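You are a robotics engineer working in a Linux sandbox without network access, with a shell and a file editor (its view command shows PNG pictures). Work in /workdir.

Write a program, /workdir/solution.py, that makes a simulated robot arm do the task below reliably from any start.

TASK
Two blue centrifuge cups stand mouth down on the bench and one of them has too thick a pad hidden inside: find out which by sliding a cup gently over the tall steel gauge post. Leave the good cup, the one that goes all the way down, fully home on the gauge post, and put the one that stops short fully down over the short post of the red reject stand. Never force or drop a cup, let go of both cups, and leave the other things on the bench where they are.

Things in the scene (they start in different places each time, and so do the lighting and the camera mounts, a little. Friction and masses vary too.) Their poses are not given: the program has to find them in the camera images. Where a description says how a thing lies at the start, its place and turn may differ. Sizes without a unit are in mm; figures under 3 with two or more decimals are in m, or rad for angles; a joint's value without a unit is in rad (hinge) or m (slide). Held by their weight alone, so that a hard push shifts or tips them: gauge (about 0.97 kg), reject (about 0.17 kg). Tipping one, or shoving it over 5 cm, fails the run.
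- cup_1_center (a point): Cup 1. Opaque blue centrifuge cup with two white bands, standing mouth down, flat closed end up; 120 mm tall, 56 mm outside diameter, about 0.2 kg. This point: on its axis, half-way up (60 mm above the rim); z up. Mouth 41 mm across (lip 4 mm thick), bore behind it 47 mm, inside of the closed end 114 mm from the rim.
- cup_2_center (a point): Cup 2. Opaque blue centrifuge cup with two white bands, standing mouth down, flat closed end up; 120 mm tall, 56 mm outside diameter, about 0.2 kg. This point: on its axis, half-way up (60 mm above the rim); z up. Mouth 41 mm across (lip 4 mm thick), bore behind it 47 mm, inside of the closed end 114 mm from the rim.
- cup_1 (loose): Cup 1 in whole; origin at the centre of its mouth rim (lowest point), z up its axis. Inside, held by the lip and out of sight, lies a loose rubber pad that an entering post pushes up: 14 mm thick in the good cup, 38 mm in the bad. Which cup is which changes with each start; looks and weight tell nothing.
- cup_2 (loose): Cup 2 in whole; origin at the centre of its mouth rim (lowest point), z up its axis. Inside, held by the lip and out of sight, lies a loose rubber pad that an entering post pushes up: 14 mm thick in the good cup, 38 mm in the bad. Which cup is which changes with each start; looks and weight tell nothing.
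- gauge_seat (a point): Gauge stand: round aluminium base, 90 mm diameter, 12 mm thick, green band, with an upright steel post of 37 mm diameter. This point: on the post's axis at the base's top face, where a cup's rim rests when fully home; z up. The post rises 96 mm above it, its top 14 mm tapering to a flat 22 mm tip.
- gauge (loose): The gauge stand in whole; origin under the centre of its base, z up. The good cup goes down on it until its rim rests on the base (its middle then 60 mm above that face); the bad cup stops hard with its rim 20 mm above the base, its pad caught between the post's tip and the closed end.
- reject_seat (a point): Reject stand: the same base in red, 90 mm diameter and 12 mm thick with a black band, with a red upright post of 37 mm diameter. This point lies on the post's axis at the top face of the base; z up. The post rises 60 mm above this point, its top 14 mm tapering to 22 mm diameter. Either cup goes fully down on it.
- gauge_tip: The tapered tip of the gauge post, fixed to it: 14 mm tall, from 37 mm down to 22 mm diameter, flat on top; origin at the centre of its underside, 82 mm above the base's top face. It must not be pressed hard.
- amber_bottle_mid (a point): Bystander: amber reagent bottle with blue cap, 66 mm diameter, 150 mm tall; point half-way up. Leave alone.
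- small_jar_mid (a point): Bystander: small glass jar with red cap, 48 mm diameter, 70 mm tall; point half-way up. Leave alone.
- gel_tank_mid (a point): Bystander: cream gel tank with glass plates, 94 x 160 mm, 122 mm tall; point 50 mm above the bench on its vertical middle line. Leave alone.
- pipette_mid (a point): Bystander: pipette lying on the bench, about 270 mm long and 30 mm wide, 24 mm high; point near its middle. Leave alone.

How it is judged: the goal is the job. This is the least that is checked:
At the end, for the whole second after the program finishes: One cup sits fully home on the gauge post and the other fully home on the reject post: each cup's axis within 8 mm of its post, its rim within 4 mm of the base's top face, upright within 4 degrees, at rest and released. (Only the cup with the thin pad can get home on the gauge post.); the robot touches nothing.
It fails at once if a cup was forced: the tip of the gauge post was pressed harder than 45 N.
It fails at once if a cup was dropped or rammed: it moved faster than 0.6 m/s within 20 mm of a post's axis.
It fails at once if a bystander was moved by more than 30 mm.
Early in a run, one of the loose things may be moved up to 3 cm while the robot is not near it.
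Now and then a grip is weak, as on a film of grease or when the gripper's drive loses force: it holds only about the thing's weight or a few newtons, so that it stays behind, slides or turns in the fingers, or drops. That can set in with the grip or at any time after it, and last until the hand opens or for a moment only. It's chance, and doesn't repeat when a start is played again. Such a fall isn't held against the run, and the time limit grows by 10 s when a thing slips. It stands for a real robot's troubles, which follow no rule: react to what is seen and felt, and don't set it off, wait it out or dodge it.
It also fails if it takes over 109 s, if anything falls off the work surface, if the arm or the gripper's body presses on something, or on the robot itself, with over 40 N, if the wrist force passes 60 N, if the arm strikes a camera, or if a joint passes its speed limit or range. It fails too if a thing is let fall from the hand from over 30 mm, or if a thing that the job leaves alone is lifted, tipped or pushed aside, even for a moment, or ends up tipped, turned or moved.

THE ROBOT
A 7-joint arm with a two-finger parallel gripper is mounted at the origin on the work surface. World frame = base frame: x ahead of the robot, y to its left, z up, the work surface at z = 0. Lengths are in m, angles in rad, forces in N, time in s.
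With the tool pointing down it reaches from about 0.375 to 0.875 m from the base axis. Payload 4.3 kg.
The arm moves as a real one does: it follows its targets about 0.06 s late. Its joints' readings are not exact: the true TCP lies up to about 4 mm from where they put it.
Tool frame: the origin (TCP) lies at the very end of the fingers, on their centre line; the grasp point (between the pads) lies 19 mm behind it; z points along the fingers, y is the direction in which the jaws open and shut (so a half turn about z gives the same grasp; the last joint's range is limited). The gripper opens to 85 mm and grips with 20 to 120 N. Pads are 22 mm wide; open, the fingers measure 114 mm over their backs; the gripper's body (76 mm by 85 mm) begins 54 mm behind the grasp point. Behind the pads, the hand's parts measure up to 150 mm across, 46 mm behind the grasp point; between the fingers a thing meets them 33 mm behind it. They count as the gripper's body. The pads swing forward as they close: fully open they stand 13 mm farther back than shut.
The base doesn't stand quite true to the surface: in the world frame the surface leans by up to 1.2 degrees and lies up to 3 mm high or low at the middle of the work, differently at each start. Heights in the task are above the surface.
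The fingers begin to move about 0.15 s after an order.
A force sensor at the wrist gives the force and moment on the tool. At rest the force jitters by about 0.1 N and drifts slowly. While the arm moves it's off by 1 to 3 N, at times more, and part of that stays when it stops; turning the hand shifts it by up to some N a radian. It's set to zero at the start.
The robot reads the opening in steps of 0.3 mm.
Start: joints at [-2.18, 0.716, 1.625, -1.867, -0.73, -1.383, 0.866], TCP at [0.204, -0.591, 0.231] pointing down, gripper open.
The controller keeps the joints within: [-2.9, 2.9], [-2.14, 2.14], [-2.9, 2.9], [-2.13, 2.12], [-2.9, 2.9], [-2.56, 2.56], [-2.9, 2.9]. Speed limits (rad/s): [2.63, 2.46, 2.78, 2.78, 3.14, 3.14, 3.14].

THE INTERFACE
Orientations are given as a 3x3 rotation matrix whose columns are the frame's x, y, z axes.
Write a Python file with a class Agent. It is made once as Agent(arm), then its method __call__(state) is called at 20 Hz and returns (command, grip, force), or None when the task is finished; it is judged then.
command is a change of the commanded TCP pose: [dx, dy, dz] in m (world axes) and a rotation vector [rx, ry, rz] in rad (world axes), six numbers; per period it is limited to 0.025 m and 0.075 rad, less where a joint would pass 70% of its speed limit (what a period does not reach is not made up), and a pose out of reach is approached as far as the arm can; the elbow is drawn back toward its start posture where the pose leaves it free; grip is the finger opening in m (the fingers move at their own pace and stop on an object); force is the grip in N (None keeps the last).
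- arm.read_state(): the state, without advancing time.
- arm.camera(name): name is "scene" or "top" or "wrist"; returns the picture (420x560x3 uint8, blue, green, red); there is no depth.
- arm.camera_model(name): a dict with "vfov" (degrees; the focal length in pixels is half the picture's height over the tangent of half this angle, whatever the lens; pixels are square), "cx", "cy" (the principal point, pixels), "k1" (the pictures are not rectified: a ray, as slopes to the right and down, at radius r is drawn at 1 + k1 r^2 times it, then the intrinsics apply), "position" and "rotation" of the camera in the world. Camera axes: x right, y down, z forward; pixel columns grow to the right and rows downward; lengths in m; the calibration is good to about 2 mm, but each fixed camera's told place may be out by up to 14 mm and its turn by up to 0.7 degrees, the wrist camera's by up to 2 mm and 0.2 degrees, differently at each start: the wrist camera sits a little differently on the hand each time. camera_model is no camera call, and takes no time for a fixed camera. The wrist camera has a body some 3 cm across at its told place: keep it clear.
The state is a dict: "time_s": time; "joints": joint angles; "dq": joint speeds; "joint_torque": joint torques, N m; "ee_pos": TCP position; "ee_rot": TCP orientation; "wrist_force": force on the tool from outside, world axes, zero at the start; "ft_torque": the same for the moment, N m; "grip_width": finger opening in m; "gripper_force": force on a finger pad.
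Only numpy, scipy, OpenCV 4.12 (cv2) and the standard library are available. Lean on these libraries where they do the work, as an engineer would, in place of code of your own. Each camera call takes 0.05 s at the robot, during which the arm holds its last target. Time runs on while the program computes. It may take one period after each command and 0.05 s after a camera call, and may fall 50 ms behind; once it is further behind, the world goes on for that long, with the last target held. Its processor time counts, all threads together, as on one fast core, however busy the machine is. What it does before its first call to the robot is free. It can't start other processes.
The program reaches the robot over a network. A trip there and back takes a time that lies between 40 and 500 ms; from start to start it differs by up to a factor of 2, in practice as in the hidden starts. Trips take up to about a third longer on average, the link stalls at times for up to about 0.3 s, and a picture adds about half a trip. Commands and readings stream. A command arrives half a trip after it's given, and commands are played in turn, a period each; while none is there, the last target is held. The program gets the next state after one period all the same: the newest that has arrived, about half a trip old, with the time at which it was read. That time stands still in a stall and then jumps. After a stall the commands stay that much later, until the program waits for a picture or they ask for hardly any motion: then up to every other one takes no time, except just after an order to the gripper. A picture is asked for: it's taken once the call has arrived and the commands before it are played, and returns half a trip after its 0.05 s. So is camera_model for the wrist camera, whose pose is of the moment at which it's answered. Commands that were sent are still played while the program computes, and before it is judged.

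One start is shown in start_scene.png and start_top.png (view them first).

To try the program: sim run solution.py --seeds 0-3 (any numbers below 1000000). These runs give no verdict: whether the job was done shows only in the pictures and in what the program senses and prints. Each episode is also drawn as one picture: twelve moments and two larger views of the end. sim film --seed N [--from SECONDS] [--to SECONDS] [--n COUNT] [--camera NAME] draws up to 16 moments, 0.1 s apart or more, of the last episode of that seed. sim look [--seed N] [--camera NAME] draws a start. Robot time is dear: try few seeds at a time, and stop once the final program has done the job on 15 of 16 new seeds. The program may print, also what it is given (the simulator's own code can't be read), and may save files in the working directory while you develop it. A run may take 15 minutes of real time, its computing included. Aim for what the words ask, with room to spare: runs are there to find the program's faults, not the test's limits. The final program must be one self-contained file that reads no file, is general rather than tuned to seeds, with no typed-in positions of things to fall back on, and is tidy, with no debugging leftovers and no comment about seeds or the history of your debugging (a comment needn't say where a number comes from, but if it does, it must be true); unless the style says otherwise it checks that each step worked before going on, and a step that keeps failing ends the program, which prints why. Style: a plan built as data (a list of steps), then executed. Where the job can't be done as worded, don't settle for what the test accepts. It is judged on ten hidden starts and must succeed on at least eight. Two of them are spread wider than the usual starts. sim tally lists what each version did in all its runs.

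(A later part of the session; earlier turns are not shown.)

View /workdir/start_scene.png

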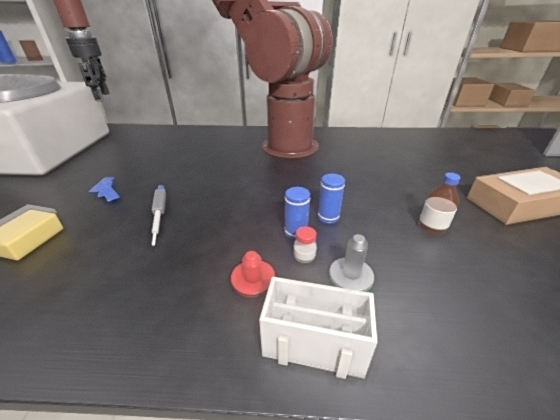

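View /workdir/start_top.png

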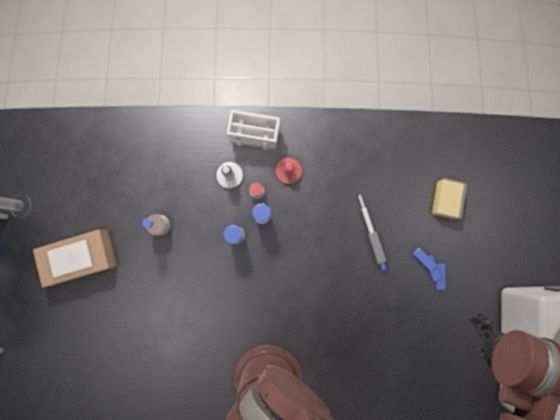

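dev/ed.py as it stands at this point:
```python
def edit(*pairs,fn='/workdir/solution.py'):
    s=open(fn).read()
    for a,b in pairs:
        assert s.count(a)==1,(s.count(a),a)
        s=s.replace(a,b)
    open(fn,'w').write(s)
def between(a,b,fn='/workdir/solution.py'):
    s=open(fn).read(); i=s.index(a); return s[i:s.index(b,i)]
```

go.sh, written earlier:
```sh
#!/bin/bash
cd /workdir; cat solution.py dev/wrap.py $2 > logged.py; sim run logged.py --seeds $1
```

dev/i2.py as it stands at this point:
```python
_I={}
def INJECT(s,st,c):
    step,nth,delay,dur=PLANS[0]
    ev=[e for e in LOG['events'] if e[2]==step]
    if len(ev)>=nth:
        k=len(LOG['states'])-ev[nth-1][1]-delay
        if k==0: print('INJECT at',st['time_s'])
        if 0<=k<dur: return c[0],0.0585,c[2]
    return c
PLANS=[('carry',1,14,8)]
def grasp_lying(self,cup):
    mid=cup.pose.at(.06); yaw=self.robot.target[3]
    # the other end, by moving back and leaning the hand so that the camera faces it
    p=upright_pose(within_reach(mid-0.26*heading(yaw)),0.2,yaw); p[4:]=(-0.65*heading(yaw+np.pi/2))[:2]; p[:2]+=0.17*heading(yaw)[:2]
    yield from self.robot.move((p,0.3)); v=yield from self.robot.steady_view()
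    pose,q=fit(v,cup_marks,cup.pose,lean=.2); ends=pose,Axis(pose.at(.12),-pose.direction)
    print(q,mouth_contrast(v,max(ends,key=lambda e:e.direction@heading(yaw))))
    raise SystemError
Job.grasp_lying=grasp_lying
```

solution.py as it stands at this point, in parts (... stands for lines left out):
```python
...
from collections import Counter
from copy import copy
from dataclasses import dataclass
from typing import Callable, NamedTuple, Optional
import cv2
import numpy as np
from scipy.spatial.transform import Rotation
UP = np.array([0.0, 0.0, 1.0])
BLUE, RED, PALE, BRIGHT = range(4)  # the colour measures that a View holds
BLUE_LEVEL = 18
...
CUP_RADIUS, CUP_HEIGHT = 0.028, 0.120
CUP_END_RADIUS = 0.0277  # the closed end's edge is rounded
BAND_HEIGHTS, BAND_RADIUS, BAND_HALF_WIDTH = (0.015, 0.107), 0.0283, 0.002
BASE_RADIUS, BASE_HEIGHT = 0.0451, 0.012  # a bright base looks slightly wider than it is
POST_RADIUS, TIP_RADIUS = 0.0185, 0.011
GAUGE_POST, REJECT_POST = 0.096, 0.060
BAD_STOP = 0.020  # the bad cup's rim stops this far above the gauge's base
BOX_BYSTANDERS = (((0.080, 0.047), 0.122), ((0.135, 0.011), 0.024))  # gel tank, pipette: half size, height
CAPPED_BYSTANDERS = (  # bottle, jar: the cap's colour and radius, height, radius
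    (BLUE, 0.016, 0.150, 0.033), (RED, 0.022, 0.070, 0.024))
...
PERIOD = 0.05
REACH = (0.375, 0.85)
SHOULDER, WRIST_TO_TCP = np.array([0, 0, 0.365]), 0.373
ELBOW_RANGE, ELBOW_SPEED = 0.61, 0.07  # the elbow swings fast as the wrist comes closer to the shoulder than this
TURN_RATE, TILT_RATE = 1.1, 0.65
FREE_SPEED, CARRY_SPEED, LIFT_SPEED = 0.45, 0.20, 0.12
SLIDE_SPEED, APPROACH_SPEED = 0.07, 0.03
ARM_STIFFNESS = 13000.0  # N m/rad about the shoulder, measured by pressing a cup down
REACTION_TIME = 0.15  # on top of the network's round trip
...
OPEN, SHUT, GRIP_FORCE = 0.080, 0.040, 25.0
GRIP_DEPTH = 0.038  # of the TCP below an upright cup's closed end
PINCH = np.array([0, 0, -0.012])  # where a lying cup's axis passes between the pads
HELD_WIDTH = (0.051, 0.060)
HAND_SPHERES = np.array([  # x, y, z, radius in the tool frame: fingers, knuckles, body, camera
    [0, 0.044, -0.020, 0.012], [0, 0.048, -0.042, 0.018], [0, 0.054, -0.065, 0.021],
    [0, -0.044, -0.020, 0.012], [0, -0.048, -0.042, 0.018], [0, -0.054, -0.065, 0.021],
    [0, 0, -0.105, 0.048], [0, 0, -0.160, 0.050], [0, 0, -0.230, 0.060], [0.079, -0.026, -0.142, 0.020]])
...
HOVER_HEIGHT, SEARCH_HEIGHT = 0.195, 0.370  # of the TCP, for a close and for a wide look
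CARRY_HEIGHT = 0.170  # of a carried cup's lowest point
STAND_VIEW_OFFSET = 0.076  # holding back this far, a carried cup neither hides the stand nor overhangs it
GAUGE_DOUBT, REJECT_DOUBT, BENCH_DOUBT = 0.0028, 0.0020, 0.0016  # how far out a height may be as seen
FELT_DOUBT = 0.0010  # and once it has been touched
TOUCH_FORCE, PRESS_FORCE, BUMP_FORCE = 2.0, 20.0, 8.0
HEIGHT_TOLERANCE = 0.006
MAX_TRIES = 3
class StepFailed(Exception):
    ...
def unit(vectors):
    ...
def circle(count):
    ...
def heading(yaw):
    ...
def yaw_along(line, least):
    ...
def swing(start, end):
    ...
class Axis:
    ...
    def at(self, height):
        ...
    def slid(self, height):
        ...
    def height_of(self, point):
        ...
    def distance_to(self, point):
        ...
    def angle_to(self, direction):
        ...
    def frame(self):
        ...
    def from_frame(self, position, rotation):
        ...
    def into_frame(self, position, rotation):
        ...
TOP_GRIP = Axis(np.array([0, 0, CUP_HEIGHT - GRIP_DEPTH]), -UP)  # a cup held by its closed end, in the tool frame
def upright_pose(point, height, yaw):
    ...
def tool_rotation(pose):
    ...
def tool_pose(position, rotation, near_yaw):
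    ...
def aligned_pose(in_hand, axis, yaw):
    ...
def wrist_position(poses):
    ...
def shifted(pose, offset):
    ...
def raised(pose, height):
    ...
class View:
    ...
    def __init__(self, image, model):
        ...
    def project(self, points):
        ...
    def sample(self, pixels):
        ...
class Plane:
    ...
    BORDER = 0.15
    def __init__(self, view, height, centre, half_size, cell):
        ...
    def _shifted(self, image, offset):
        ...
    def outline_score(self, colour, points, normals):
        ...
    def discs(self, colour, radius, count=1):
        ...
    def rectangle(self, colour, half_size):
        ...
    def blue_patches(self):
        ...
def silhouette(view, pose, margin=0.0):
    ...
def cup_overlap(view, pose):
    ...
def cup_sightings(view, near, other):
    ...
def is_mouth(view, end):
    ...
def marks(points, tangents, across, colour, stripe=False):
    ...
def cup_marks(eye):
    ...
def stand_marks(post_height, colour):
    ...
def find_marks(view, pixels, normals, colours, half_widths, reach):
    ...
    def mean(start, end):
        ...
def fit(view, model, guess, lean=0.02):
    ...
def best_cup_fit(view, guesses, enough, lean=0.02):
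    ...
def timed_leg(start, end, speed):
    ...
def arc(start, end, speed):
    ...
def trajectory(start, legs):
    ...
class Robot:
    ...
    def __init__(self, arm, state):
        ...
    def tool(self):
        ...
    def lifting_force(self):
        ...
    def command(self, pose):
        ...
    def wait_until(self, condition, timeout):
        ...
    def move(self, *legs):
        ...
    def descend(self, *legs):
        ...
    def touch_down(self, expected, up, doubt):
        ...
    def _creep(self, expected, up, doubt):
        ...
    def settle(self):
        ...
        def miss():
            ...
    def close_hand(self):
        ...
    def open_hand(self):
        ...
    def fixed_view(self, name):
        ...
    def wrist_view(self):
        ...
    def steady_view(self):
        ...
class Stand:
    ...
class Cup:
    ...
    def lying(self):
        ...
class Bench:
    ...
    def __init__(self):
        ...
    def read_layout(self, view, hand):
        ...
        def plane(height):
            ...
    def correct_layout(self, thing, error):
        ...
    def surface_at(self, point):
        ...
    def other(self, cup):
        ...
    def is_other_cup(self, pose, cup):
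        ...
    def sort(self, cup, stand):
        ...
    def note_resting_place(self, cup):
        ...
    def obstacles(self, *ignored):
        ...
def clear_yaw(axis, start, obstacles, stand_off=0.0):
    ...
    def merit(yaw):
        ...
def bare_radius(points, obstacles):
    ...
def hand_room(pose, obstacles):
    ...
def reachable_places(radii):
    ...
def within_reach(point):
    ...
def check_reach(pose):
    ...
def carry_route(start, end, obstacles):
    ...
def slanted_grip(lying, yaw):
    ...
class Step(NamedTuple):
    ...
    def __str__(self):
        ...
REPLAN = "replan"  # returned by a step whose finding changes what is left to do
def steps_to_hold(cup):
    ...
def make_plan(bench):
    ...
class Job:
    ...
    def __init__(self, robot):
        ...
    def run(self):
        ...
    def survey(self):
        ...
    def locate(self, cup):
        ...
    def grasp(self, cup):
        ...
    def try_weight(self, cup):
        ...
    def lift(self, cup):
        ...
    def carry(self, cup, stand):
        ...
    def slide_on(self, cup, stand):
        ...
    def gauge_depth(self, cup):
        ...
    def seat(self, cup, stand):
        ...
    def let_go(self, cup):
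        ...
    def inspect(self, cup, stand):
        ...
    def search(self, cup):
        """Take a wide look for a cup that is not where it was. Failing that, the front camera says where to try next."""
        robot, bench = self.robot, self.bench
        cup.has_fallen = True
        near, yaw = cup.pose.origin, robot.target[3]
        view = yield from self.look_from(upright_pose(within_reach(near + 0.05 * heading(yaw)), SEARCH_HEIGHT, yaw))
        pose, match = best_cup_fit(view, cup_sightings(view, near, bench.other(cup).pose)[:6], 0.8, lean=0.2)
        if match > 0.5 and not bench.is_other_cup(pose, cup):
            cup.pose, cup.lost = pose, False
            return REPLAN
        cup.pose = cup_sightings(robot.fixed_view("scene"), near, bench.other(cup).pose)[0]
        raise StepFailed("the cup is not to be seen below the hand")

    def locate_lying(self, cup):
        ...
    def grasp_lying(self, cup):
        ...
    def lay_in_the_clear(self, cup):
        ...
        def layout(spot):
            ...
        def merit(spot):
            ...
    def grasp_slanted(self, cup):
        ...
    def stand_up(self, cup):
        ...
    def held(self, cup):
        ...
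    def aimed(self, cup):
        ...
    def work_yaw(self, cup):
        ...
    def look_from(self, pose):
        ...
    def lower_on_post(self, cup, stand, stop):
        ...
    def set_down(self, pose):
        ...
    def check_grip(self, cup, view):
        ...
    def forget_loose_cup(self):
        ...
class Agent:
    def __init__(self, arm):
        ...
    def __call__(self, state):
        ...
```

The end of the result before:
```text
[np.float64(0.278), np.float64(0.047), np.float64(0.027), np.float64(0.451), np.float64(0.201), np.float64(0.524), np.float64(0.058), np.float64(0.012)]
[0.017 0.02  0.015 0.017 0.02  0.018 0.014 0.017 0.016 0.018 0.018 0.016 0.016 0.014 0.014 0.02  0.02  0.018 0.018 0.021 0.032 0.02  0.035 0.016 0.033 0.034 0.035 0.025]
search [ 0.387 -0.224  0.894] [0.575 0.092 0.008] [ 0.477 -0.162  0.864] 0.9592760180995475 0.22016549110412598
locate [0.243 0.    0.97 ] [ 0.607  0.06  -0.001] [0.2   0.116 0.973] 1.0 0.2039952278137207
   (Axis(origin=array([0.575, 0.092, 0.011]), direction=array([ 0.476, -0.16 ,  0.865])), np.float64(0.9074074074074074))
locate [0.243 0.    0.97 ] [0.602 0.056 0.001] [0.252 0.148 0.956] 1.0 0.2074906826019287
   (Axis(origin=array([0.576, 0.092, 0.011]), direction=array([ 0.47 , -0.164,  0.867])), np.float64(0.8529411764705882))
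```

```bash
cd /workdir/dev; python3 - <<'E'
from ed import *
edit(("> 0.075","> 0.11"),
('''        pose, match = best_cup_fit(view, cup_sightings(view, near, bench.other(cup).pose)[:6], 0.8, lean=0.2)
''','''        fits = [fit(view, cup_marks, guess, lean=0.2) for guess in cup_sightings(view, near, bench.other(cup).pose)[:6]]
        pose, match = max(fits, key=lambda result: result[1] * cup_overlap(view, result[0]))
'''))
E
(cat inj.py; echo "PLANS=[('carry',1,14,8)]") > i1.py; ./go.sh 7,10 dev/i1.py | cut -c1-200
(cat inj.py; echo "PLANS=[('try_weight',1,0,14)]") > i1.py; ./go.sh 12 dev/i1.py| cut -c1-200
(cat inj.py; echo "PLANS=[('slide_on',1,36,8)]") > i1.py; ./go.sh 13 dev/i1.py| cut -c1-200
(cat inj.py; echo "PLANS=[('lift',2,14,6)]") > i1.py; ./go.sh 3 dev/i1.py| cut -c1-200
```

```text
seed 7: ran (116.57 s, 0.63 s of it while the program computed)
  peaks (forces smoothed over 0.04 s; joint_speed as a share of its limit): {'wrist_N': 30.56, 'joint_speed': 0.68}
  printed:
      0.0 survey      Fz   0.0..  0.0 Fxy  0.0 | 
      0.1 locate      Fz  -1.3..  1.7 Fxy  3.2 | [ 572.  -109.2   -3.1][-0.4 -0.6]q0.97
    /workdir/dev/runs/310030706.pkl
      4.0 grasp       Fz  -1.1..  0.9 Fxy  0.9 | hand[ 0.6 -1.4 81.1][-0.2  0.2]q0.87
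      6.4 try_weight  Fz  -2.2.. 19.2 Fxy  5.8 | hand[ 0.4 -1.4 81.4][-0.2  0.2]q0.86
      7.3 lift        Fz  -3.5.. -1.5 Fxy  0.7 | 
    INJECT at 10.225
      9.5 carry       Fz  -2.8..  0.6 Fxy  1.5 | 
    At 11.0 s carry(first cup, gauge) failed: the cup slipped out of the fingers. Planning again.
     11.0 search      Fz  -2.0..  2.4 Fxy  1.8 | [ 413.9 -302.8   16.7][44.7 35.8]q0.83 [ 413.9 -302.8   16.8][44.8 35.7]q0.84 [ 484.7 -234.7  -39.1][-14.7 -21.9]q0.42 [ 413.9 -302.8   16.6][44.7 35.8
     14.5 locate_lying Fz  -1.3..  1.3 Fxy  1.3 | [ 415.7 -305.1   18.8][44.6 36. ]q0.75 mouth=True [ 508.8 -230.4   17.8][-44.7 -35.8]q1.00
     17.9 grasp_lying Fz  -1.7..  1.6 Fxy  2.8 | 
     29.8 let_go      Fz  -0.9..  3.6 Fxy  1.2 | 
     21.6 lay_in_the_clear Fz  -3.0..  8.8 Fxy  2.3 | 
     30.2 grasp_slanted Fz  -0.7..  5.6 Fxy  3.0 | 
     33.6 stand_up    Fz  -4.5.. 29.4 Fxy  6.7 | hand[71.9 -1.7 62.6][-40.2   0.2]q0.62
    At 39.0 s stand_up(first cup) failed: ran into something on the way down. Planning again.
     39.0 stand_up    Fz  -3.2.. 20.7 Fxy  5.6 | hand[71.9 -1.7 62.6][-40.3   0.2]q0.63
    At 41.5 s stand_up(first cup) failed: ran into something on the way down. Planning again.
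     41.5 stand_up    Fz  -3.3.. 33.9 Fxy  9.1 | hand[71.9 -1.7 62.6][-40.3   0.2]q0.63 PUSH=36.2 err=4.1
     44.5 let_go      Fz  -2.2.. 16.5 Fxy  4.3 | 
     44.9 locate      Fz  -1.3..  1.1 Fxy  1.4 | [ 438.  -170.2   -3.5][-0.6 -0.7]q0.96 mouth=False
     49.0 grasp       Fz  -0.7..  8.1 Fxy  2.8 | hand[ 0.9 -1.4 83.3][-0.2  0.2]q0.85
     51.5 try_weight  Fz  -2.5.. 11.4 Fxy  3.7 | hand[ 1.  -1.2 83.3][-0.3  0.1]q0.84
     52.4 lift        Fz  -3.0.. -1.5 Fxy  0.9 | 
     54.6 carry       Fz  -3.1.. -1.2 Fxy  2.2 | hand[ 0.9 -1.3 83.4][-0.2  0.1]q0.88 [ 633.6 -215.2    9.7][-0.3 -0.7]q1.00
     57.6 slide_on    Fz  -3.0.. -1.0 Fxy  1.6 | hand[-0.5 -1.2 83.6][ 0.5 -0. ]q0.89
     60.4 gauge_depth Fz  -2.1..  7.9 Fxy  1.7 | PUSH=9.4 err=3.5 hand[-0.8 -0.4 87. ][ 0.7 -0.4]q0.90
    At 63.7 s gauge_depth(first cup) failed: what felt like a stop may have been the cup sliding in the fingers. Planning again.
     63.7 lift        Fz  -3.2.. -1.2 Fxy  3.0 | 
     65.7 carry       Fz  -3.3.. -1.5 Fxy  1.8 | hand[-0.8 -0.4 86.9][ 0.7 -0.4]q0.94 [ 631.2 -215.6   10. ][-0.3 -0.5]q1.00
     67.3 slide_on    Fz  -3.0.. -0.8 Fxy  1.7 | hand[-0.9 -0.4 87. ][ 0.7 -0.3]q0.93
     70.1 gauge_depth Fz  -2.4.. 11.3 Fxy  3.3 | PUSH=13.2 err=-1.7 hand[-0.8 -0.6 87. ][ 0.7 -0.3]q0.89
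     75.1 lift        Fz  -3.0.. 11.3 Fxy  3.6 | 
     77.0 carry       Fz  -3.2.. -0.6 Fxy  2.1 | hand[-0.9 -0.3 87.1][ 0.8 -0.4]q0.93 [682.6 265.8  16.8][-0.7 -0.6]q0.75 hand[-0.9 -0.2 87.1][ 0.7 -0.4]q0.94 [682.5 265.2  17. ][-0.6 -0.6]q0.96
     84.4 slide_on    Fz  -3.1.. -1.0 Fxy  1.7 | hand[-1.  -0.3 87.1][ 0.7 -0.4]q0.93
     87.2 seat        Fz  -2.3.. 16.4 Fxy  5.3 | PUSH=18.1 err=-0.2
     90.6 let_go      Fz   0.1.. 16.5 Fxy  5.4 | 
     91.0 locate      Fz  -1.2..  1.5 Fxy  1.2 | [682.8 264.2  16.5][-0.8 -0.7]q0.97 mouth=False
     91.0 inspect     Fz  -1.2..  1.5 Fxy  1.2 | [682.8 264.2  16.5][-0.8 -0.7]q0.97 mouth=False
     93.0 locate      Fz  -0.9..  1.1 Fxy  2.3 | [546.6  65.7   0.4][-0.7 -0.5]q0.98
     95.5 grasp       Fz  -1.1..  0.4 Fxy  1.4 | hand[ 0.9 -1.6 81.7][0.1 0.3]q0.86
     98.0 try_weight  Fz  -2.6.. 16.8 Fxy  5.2 | hand[ 1.3 -1.5 81.7][-0.1  0.2]q0.88
     98.9 lift        Fz  -3.1.. -1.5 Fxy  1.1 | 
    101.0 carry       Fz  -3.4.. -1.2 Fxy  2.0 | hand[ 1.3 -1.6 81.7][-0.2  0.1]q0.88 [ 631.3 -213.1    9.7][-0.3 -0.7]q1.00
    104.4 slide_on    Fz  -3.5.. -0.9 Fxy  1.7 | hand[ 1.4 -1.5 81.7][-0.2  0.1]q0.87
    107.2 gauge_depth Fz  -2.3.. -0.7 Fxy  3.2 | PUSH=0.0 err=-1.9 hand[ 1.4 -1.6 81.7][-0.2  0.2]q0.85
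    110.8 seat        Fz  -2.2.. 27.5 Fxy  7.2 | PUSH=29.2 err=1.1
    112.5 let_go      Fz  -2.0.. -0.2 Fxy  2.2 | 
    112.9 locate      Fz  -1.2..  1.0 Fxy  1.4 | [ 632.  -212.7    8.6][-0.5 -0.6]q0.89
    112.9 inspect     Fz  -1.2..  1.0 Fxy  1.4 | [ 632.  -212.7    8.6][-0.5 -0.6]q0.89
    Done: the good cup is home on the gauge and the bad cup on the reject stand.
seed 10: ran (68.9 s, 0.51 s of it while the program computed)
  peaks (forces smoothed over 0.04 s; joint_speed as a share of its limit): {'wrist_N': 16.95, 'joint_speed': 0.47}
  printed:
      0.0 survey      Fz   0.0..  0.0 Fxy  0.0 | 
      0.1 locate      Fz  -0.9..  1.0 Fxy  2.2 | [433.   99.3   1.6][ 0.6 -0.4]q0.80
    /workdir/dev/runs/310792595.pkl
      4.9 grasp       Fz  -0.9..  7.4 Fxy  0.9 | hand[-1.1 -2.2 82.7][0.1 0.2]q0.81
      7.4 try_weight  Fz  -2.9.. 20.5 Fxy  2.8 | hand[-1.  -2.2 82.8][0.1 0.2]q0.80
      8.3 lift        Fz  -3.6.. -1.6 Fxy  1.2 | 
    INJECT at 11.1333
     10.4 carry       Fz  -3.7..  0.6 Fxy  2.2 | 
    At 11.9 s carry(first cup, gauge) failed: the cup slipped out of the fingers. Planning again.
     11.9 search      Fz  -1.9..  2.3 Fxy  1.6 | [573.8  93.5   7.9][ 27.4 -10.7]q0.97 [573.8  93.6   7.8][ 27.4 -10.8]q0.96 [580.3  76.4   0.3][23.6 -2.1]q1.00 [598.6  82.1  -5.6][14.8 -4.9]q1.00
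     14.8 locate      Fz  -2.1..  2.3 Fxy  2.6 | [575.2  93.7  11.5][ 27.3 -10.8]q0.98 mouth=False
     17.3 grasp       Fz  -1.1..  3.5 Fxy  1.7 | hand[-3.5 -1.  80.5][ 0.5 -0.7]q0.37 hand[-6.3 -0.3 85.9][ 4.3 -1.3]q0.21 hand[-3.6 -0.5 81.9][ 0.3 -0.8]q0.33 hand[-7.5 -0.1 89.2][ 5.4 -1.3]q0.19
    At 20.2 s grasp(first cup) failed: the cup is not to be seen in the fingers. Planning again.
     20.2 lift        Fz  -3.4..  9.9 Fxy  2.4 | 
     22.6 carry       Fz  -3.1.. -1.6 Fxy  1.5 | hand[-2.8  0.1 81. ][ 0.  -1.2]q0.78 [668.6  60.3   9.6][ 0.5 -0.4]q0.96
     25.0 slide_on    Fz  -3.2.. -1.4 Fxy  1.3 | hand[-3.  -0.  81.4][ 0. -1.]q0.65
     27.8 gauge_depth Fz  -2.6.. 14.9 Fxy  4.3 | PUSH=16.8 err=-0.2 hand[-3.2  0.1 80.9][ 0.2 -1.2]q0.70
     32.3 lift        Fz  -3.3.. 15.0 Fxy  4.4 | 
     34.3 carry       Fz  -3.5.. -1.2 Fxy  1.8 | hand[-2.9 -0.2 80.7][ 0.1 -1.1]q0.71 [ 683.3 -133.6    7. ][ 0.7 -0.3]q1.00
     36.9 slide_on    Fz  -3.1.. -0.9 Fxy  1.8 | hand[-3.1  0.  81.2][ 0.1 -1.1]q0.81
     39.7 seat        Fz  -2.4.. 10.1 Fxy  3.3 | PUSH=12.3 err=1.2
     42.8 let_go      Fz   0.1.. 10.2 Fxy  3.3 | 
     43.2 locate      Fz  -1.0..  1.3 Fxy  1.5 | [ 683.3 -134.6    8.1][ 0.8 -0.1]q1.00 mouth=False
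     43.2 inspect     Fz  -1.0..  1.3 Fxy  1.5 | [ 683.3 -134.6    8.1][ 0.8 -0.1]q1.00 mouth=False
     45.5 locate      Fz  -1.0..  1.0 Fxy  3.2 | [657.4 226.   -1.4][ 0.5 -0.3]q0.88
     48.0 grasp       Fz  -1.2..  8.7 Fxy  4.0 | hand[-0.2 -2.1 81.5][0.  0.2]q0.80
     50.5 try_weight  Fz  -3.1.. -2.2 Fxy  0.8 | hand[-0.4 -2.1 83.2][0.2 0.2]q0.82
     51.4 lift        Fz  -3.2.. -2.0 Fxy  1.1 | 
     53.6 carry       Fz  -3.0.. -1.6 Fxy  1.5 | hand[ 0.1 -1.9 83.1][-0.1 -0. ]q0.75 [668.3  60.7   9.7][ 0.4 -0.4]q0.96
     55.9 slide_on    Fz  -3.2.. -1.1 Fxy  1.4 | hand[-0.  -2.  83.1][0.  0.1]q0.67
     58.8 gauge_depth Fz  -2.7.. -1.3 Fxy  1.0 | PUSH=0.0 err=-2.3 hand[-0.1 -2.1 83.1][0.1 0.1]q0.74
     62.5 seat        Fz  -2.5.. 10.5 Fxy  3.0 | PUSH=12.4 err=-0.3
     64.9 let_go      Fz   1.0.. 10.8 Fxy  3.1 | 
     65.3 locate      Fz  -1.1..  0.9 Fxy  1.2 | [668.3  60.7   9.2][ 0.7 -0.4]q0.72
     65.3 inspect     Fz  -1.1..  0.9 Fxy  1.2 | [668.3  60.7   9.2][ 0.7 -0.4]q0.72
    Done: the good cup is home on the gauge and the bad cup on the reject stand.
seed 7 drawn, picture: /workdir/pics/film_26_7.png
seed 10 drawn, picture: /workdir/pics/film_26_10.png
2 run
seed 12: ran (73.34 s, 0.26 s of it while the program computed)
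  peaks (forces smoothed over 0.04 s; joint_speed as a share of its limit): {'wrist_N': 26.97, 'joint_speed': 0.48}
  printed:
      0.0 survey      Fz   0.0..  0.0 Fxy  0.0 | 
      0.1 locate      Fz  -1.0..  0.9 Fxy  2.8 | [460.5 -45.5  -2. ][-0.9  0.7]q0.97
    /workdir/dev/runs/653595401.pkl
      4.8 grasp       Fz  -1.0..  0.9 Fxy  1.6 | hand[-0.6 -0.8 81.9][-0.   0.2]q0.82
    INJECT at 6.975
      7.3 try_weight  Fz  -0.6.. 27.0 Fxy  3.3 | hand[-1.1  1.3 92.9][ 0.1 -0.6]q0.94
    At 9.2 s try_weight(first cup) failed: the cup slid 11 mm in the fingers. Planning again.
      9.2 locate      Fz  -0.9..  1.1 Fxy  1.1 | [461.1 -45.2  -2.3][-0.9  0.7]q0.97
     11.6 grasp       Fz  -0.9..  1.0 Fxy  1.1 | hand[-0.6 -0.8 81. ][-0.   0.2]q0.82
     14.1 try_weight  Fz  -3.0.. 26.7 Fxy  3.8 | hand[-0.6 -1.  81.2][-0.   0.3]q0.82
     15.1 lift        Fz  -2.8.. -1.3 Fxy  1.0 | 
     17.2 carry       Fz  -2.6.. -0.5 Fxy  2.9 | hand[-0.9 -0.8 82.8][0.  0.2]q0.80 [ 616.5 -123.    15. ][-0.8  0.5]q0.94
     19.7 slide_on    Fz  -2.7.. -0.7 Fxy  1.2 | hand[-0.8 -1.  82.7][0.  0.3]q0.76
     22.6 gauge_depth Fz  -2.3.. 11.0 Fxy  2.4 | PUSH=12.6 err=-1.0 hand[-0.7 -1.  82.7][-0.1  0.3]q0.79
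     28.6 lift        Fz  -2.9.. -1.3 Fxy  1.2 | 
     30.5 carry       Fz  -2.9.. -0.7 Fxy  2.2 | hand[-0.7 -0.8 82.6][0.  0.2]q0.85 [526.9 329.1   9.1][-0.7  0.7]q0.92
     35.8 slide_on    Fz  -2.9.. -0.8 Fxy  1.1 | hand[-0.7 -0.9 82.6][0.  0.2]q0.84
     38.7 seat        Fz  -2.0.. 14.4 Fxy  5.0 | PUSH=15.9 err=-1.2
     43.4 let_go      Fz  -0.1.. 14.6 Fxy  4.9 | 
     43.9 locate      Fz  -0.6..  1.3 Fxy  1.2 | [527.4 328.9   7.6][-0.9  0.6]q0.94
     43.9 inspect     Fz  -0.6..  1.3 Fxy  1.2 | [527.4 328.9   7.6][-0.9  0.6]q0.94
     46.8 locate      Fz  -0.6..  1.2 Fxy  2.7 | [505.7 108.   -2.8][-1.   0.8]q0.93
     49.8 grasp       Fz  -0.0.. 11.8 Fxy  1.7 | hand[ 0.1 -1.4 81.6][0.  0.4]q0.87
     52.5 try_weight  Fz  -2.6.. 14.1 Fxy  3.8 | hand[ 0.3 -1.4 81.3][-0.   0.3]q0.85
     53.5 lift        Fz  -3.1.. -1.4 Fxy  1.3 | 
     55.6 carry       Fz  -2.9.. -0.9 Fxy  1.9 | hand[ 0.1 -1.3 81.7][-0.1  0.3]q0.87 [ 615.5 -123.1   15. ][-0.8  0.6]q1.00
     58.8 slide_on    Fz  -3.3.. -0.8 Fxy  1.7 | hand[ 0.2 -1.4 81.7][-0.1  0.4]q0.81
     61.6 gauge_depth Fz  -2.4.. -1.1 Fxy  2.2 | PUSH=0.0 err=-1.8 hand[ 0.5 -1.5 81.5][-0.2  0.4]q0.85
     65.8 seat        Fz  -2.3.. 18.4 Fxy  5.0 | PUSH=20.0 err=-0.4
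     68.5 let_go      Fz  -0.0..  7.0 Fxy  2.5 | 
     68.9 locate      Fz  -0.7..  1.2 Fxy  1.8 | [ 615.9 -123.3   13. ][-1.   0.6]q0.90
     68.9 inspect     Fz  -0.7..  1.2 Fxy  1.8 | [ 615.9 -123.3   13. ][-1.   0.6]q0.90
    Done: the good cup is home on the gauge and the bad cup on the reject stand.
seed 12 drawn, picture: /workdir/pics/film_27_12.png
1 run
seed 13: ran (61.17 s, 0.18 s of it while the program computed)
  peaks (forces smoothed over 0.04 s; joint_speed as a share of its limit): {'wrist_N': 19.3, 'joint_speed': 0.5}
  printed:
      0.0 survey      Fz   0.0..  0.0 Fxy  0.0 | 
      0.1 locate      Fz  -1.0..  2.1 Fxy  2.6 | [558.9  18.7  -1.3][0.8 0.1]q0.95
    /workdir/dev/runs/888366775.pkl
      4.3 grasp       Fz  -0.7..  1.4 Fxy  1.6 | hand[ 0.8 -0.3 81. ][-0.2  0.4]q0.87
      6.7 try_weight  Fz  -2.7.. 17.3 Fxy  3.5 | hand[ 0.8 -0.3 81.2][-0.2  0.4]q0.86
      7.5 lift        Fz  -3.1.. -1.5 Fxy  1.3 | 
      9.7 carry       Fz  -2.8.. -1.2 Fxy  1.6 | hand[ 1.1 -0.3 81. ][-0.4  0.3]q0.83 [ 545.3 -175.3   10.3][0.7 0.1]q1.00
    INJECT at 13.0833
     11.3 slide_on    Fz  -3.4..  0.7 Fxy  2.0 | 
    At 13.8 s slide_on(first cup, gauge) failed: the cup slipped out of the fingers. Planning again.
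     13.8 locate      Fz  -1.0..  1.1 Fxy  1.0 | [ 545.6 -176.5   29.4][0.6 0.3]q0.81
     16.0 grasp       Fz  -0.6..  5.2 Fxy  5.7 | hand[-0.2  0.4 81.3][0.2 0. ]q0.73
     18.1 try_weight  Fz  -2.7..  7.1 Fxy  2.5 | hand[-0.4  0.4 81.2][ 0.3 -0. ]q0.70
     19.0 lift        Fz  -3.1.. -1.4 Fxy  1.8 | 
     20.9 carry       Fz  -3.9.. -1.2 Fxy  2.4 | hand[-0.8  0.8 81.7][ 0.4 -0.1]q0.77 [701.  106.3  10.5][ 0.4 -0. ]q0.93
     23.7 slide_on    Fz  -3.4.. -1.5 Fxy  1.6 | hand[-0.8  0.7 81.7][ 0.5 -0. ]q0.82
     26.7 seat        Fz  -2.7..  8.8 Fxy  2.3 | PUSH=10.9 err=-0.9
     30.3 let_go      Fz  -0.3..  8.8 Fxy  2.4 | 
     30.7 locate      Fz  -1.3..  0.5 Fxy  1.2 | [701.2 106.2   8.3][0.3 0.1]q1.00
     30.7 inspect     Fz  -1.3..  0.5 Fxy  1.2 | [701.2 106.2   8.3][0.3 0.1]q1.00
     33.1 locate      Fz  -1.8..  0.7 Fxy  3.0 | [548.5 155.1  -1.1][0.4 0.1]q0.96
     35.2 grasp       Fz  -1.2..  1.6 Fxy  1.2 | hand[ 0.5  0.3 80.9][-0.1  0. ]q0.78
     37.6 try_weight  Fz  -3.1.. 23.8 Fxy  4.5 | hand[ 0.6  0.3 81.1][-0.2  0.1]q0.79
     38.5 lift        Fz  -4.1.. -1.3 Fxy  1.6 | 
     40.6 carry       Fz  -3.7.. -1.7 Fxy  1.8 | hand[ 1.1  0.3 80.6][-0.2 -0.1]q0.80 [ 544.9 -176.    10.4][0.6 0.1]q1.00
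     43.7 slide_on    Fz  -3.2.. -1.5 Fxy  1.2 | hand[ 1.   0.4 80.7][-0.1 -0.2]q0.73
     46.5 gauge_depth Fz  -2.6.. -1.2 Fxy  1.1 | PUSH=0.0 err=-5.6 hand[ 1.3  0.3 80.6][-0.3 -0.1]q0.77
     53.2 seat        Fz  -2.7.. 11.8 Fxy  2.7 | PUSH=14.1 err=0.5
     56.5 let_go      Fz  -0.2.. 11.9 Fxy  2.9 | 
     56.9 locate      Fz  -1.0..  1.0 Fxy  1.3 | [ 544.6 -176.6   10. ][0.8 0.1]q0.75
     56.9 inspect     Fz  -1.0..  1.0 Fxy  1.3 | [ 544.6 -176.6   10. ][0.8 0.1]q0.75
    Done: the good cup is home on the gauge and the bad cup on the reject stand.
seed 13 drawn, picture: /workdir/pics/film_28_13.png
1 run
seed 3: ran (69.74 s, 0.18 s of it while the program computed)
  peaks (forces smoothed over 0.04 s; joint_speed as a share of its limit): {'wrist_N': 17.35, 'joint_speed': 0.5}
  printed:
      0.0 survey      Fz   0.0..  0.0 Fxy  0.0 | 
      0.1 locate      Fz  -1.4..  0.7 Fxy  2.2 | [ 392.2 -173.9   -9.4][-1.1 -0.1]q0.97
    /workdir/dev/runs/1026258388.pkl
      3.8 grasp       Fz  -1.3..  0.2 Fxy  1.1 | hand[-0.8 -1.  81.8][0.3 0.3]q0.84
      6.4 try_weight  Fz  -3.5.. 23.3 Fxy  3.6 | hand[-0.6 -0.9 82. ][0.1 0.3]q0.83
      7.3 lift        Fz  -3.8.. -2.0 Fxy  1.2 | 
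      9.5 carry       Fz  -4.0.. -1.9 Fxy  1.5 | hand[-0.4 -1.  82. ][-0.1  0.3]q0.82 [507.5 -90.    7.5][-1.  -0.1]q1.00
     12.5 slide_on    Fz  -3.9.. -1.6 Fxy  1.7 | hand[-0.4 -1.  82. ][-0.1  0.2]q0.81
     15.2 gauge_depth Fz  -3.1..  7.1 Fxy  2.0 | PUSH=9.5 err=-1.3 hand[-0.2 -0.9 81.9][-0.2  0.2]q0.82
    INJECT at 22.3667
     21.7 lift        Fz  -3.1..  7.1 Fxy  2.2 | 
    At 23.1 s lift(first cup) failed: the cup slipped out of the fingers. Planning again.
     23.1 locate      Fz  -1.2..  1.1 Fxy  1.0 | [504.8 -88.8  25.2][-1.3 -0.2]q0.68 [520.7 -94.3  -4.4][0.1 0.5]q0.14 [500.3 -89.6   6.5][1.7 0. ]q0.47 [505.2 -88.9  25.3][-1.4 -0.2]q0.91
     25.6 grasp       Fz  -1.0..  0.3 Fxy  1.0 | hand[ 0.6 -0.9 81.6][-0.   0.2]q0.83
     28.0 try_weight  Fz  -3.4.. 13.4 Fxy  5.4 | hand[ 0.6 -1.  81.6][-0.1  0.2]q0.84
     28.9 lift        Fz  -3.6.. -2.0 Fxy  1.5 | 
     30.8 carry       Fz  -3.7.. -1.7 Fxy  1.4 | hand[ 0.6 -1.  81.6][-0.   0.3]q0.85 [592.4 112.    9.5][-1.1 -0.2]q0.94
     33.7 slide_on    Fz  -3.3.. -1.3 Fxy  1.4 | hand[ 0.5 -0.9 81.7][0.  0.3]q0.84
     36.7 seat        Fz  -3.0.. 11.9 Fxy  3.8 | PUSH=14.0 err=-0.5
     40.8 let_go      Fz  -1.2.. 12.0 Fxy  3.9 | 
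     41.2 locate      Fz  -1.6..  1.2 Fxy  1.5 | [592.3 111.3   7.9][-1.4 -0.2]q0.94
     41.2 inspect     Fz  -1.6..  1.2 Fxy  1.5 | [592.3 111.3   7.9][-1.4 -0.2]q0.94
     44.1 locate      Fz  -1.3..  0.6 Fxy  1.6 | [430.9  27.8  -6.7][-1.1 -0.2]q0.97
     47.1 grasp       Fz  -0.9..  5.6 Fxy  1.2 | hand[ 0.5 -0.9 82.1][-0.1  0.2]q0.86
     49.6 try_weight  Fz  -2.4.. 20.0 Fxy  3.5 | hand[ 0.6 -0.8 82.1][-0.1  0.1]q0.86
     50.5 lift        Fz  -3.3.. -1.3 Fxy  1.0 | 
     52.8 carry       Fz  -2.9.. -1.5 Fxy  2.2 | hand[ 0.7 -0.8 82.2][-0.2  0.1]q0.83 [506.6 -88.6   7.3][-1.  -0.2]q1.00
     55.3 slide_on    Fz  -3.3.. -1.4 Fxy  1.7 | hand[ 0.7 -0.8 82.2][-0.2  0.1]q0.79
     58.1 gauge_depth Fz  -2.2.. -0.9 Fxy  2.0 | PUSH=0.0 err=-1.9 hand[ 0.8 -0.8 82.2][-0.3  0.1]q0.80
     62.6 seat        Fz  -2.3.. 10.1 Fxy  2.5 | PUSH=12.0 err=0.4
     65.0 let_go      Fz   9.7.. 10.1 Fxy  2.3 | 
     65.4 locate      Fz  -1.1..  0.7 Fxy  1.2 | [506.1 -89.4   5.9][-1.2 -0.1]q0.84
     65.4 inspect     Fz  -1.1..  0.7 Fxy  1.2 | [506.1 -89.4   5.9][-1.2 -0.1]q0.84
    Done: the good cup is home on the gauge and the bad cup on the reject stand.
seed 3 drawn, picture: /workdir/pics/film_29_3.png
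1 run
```

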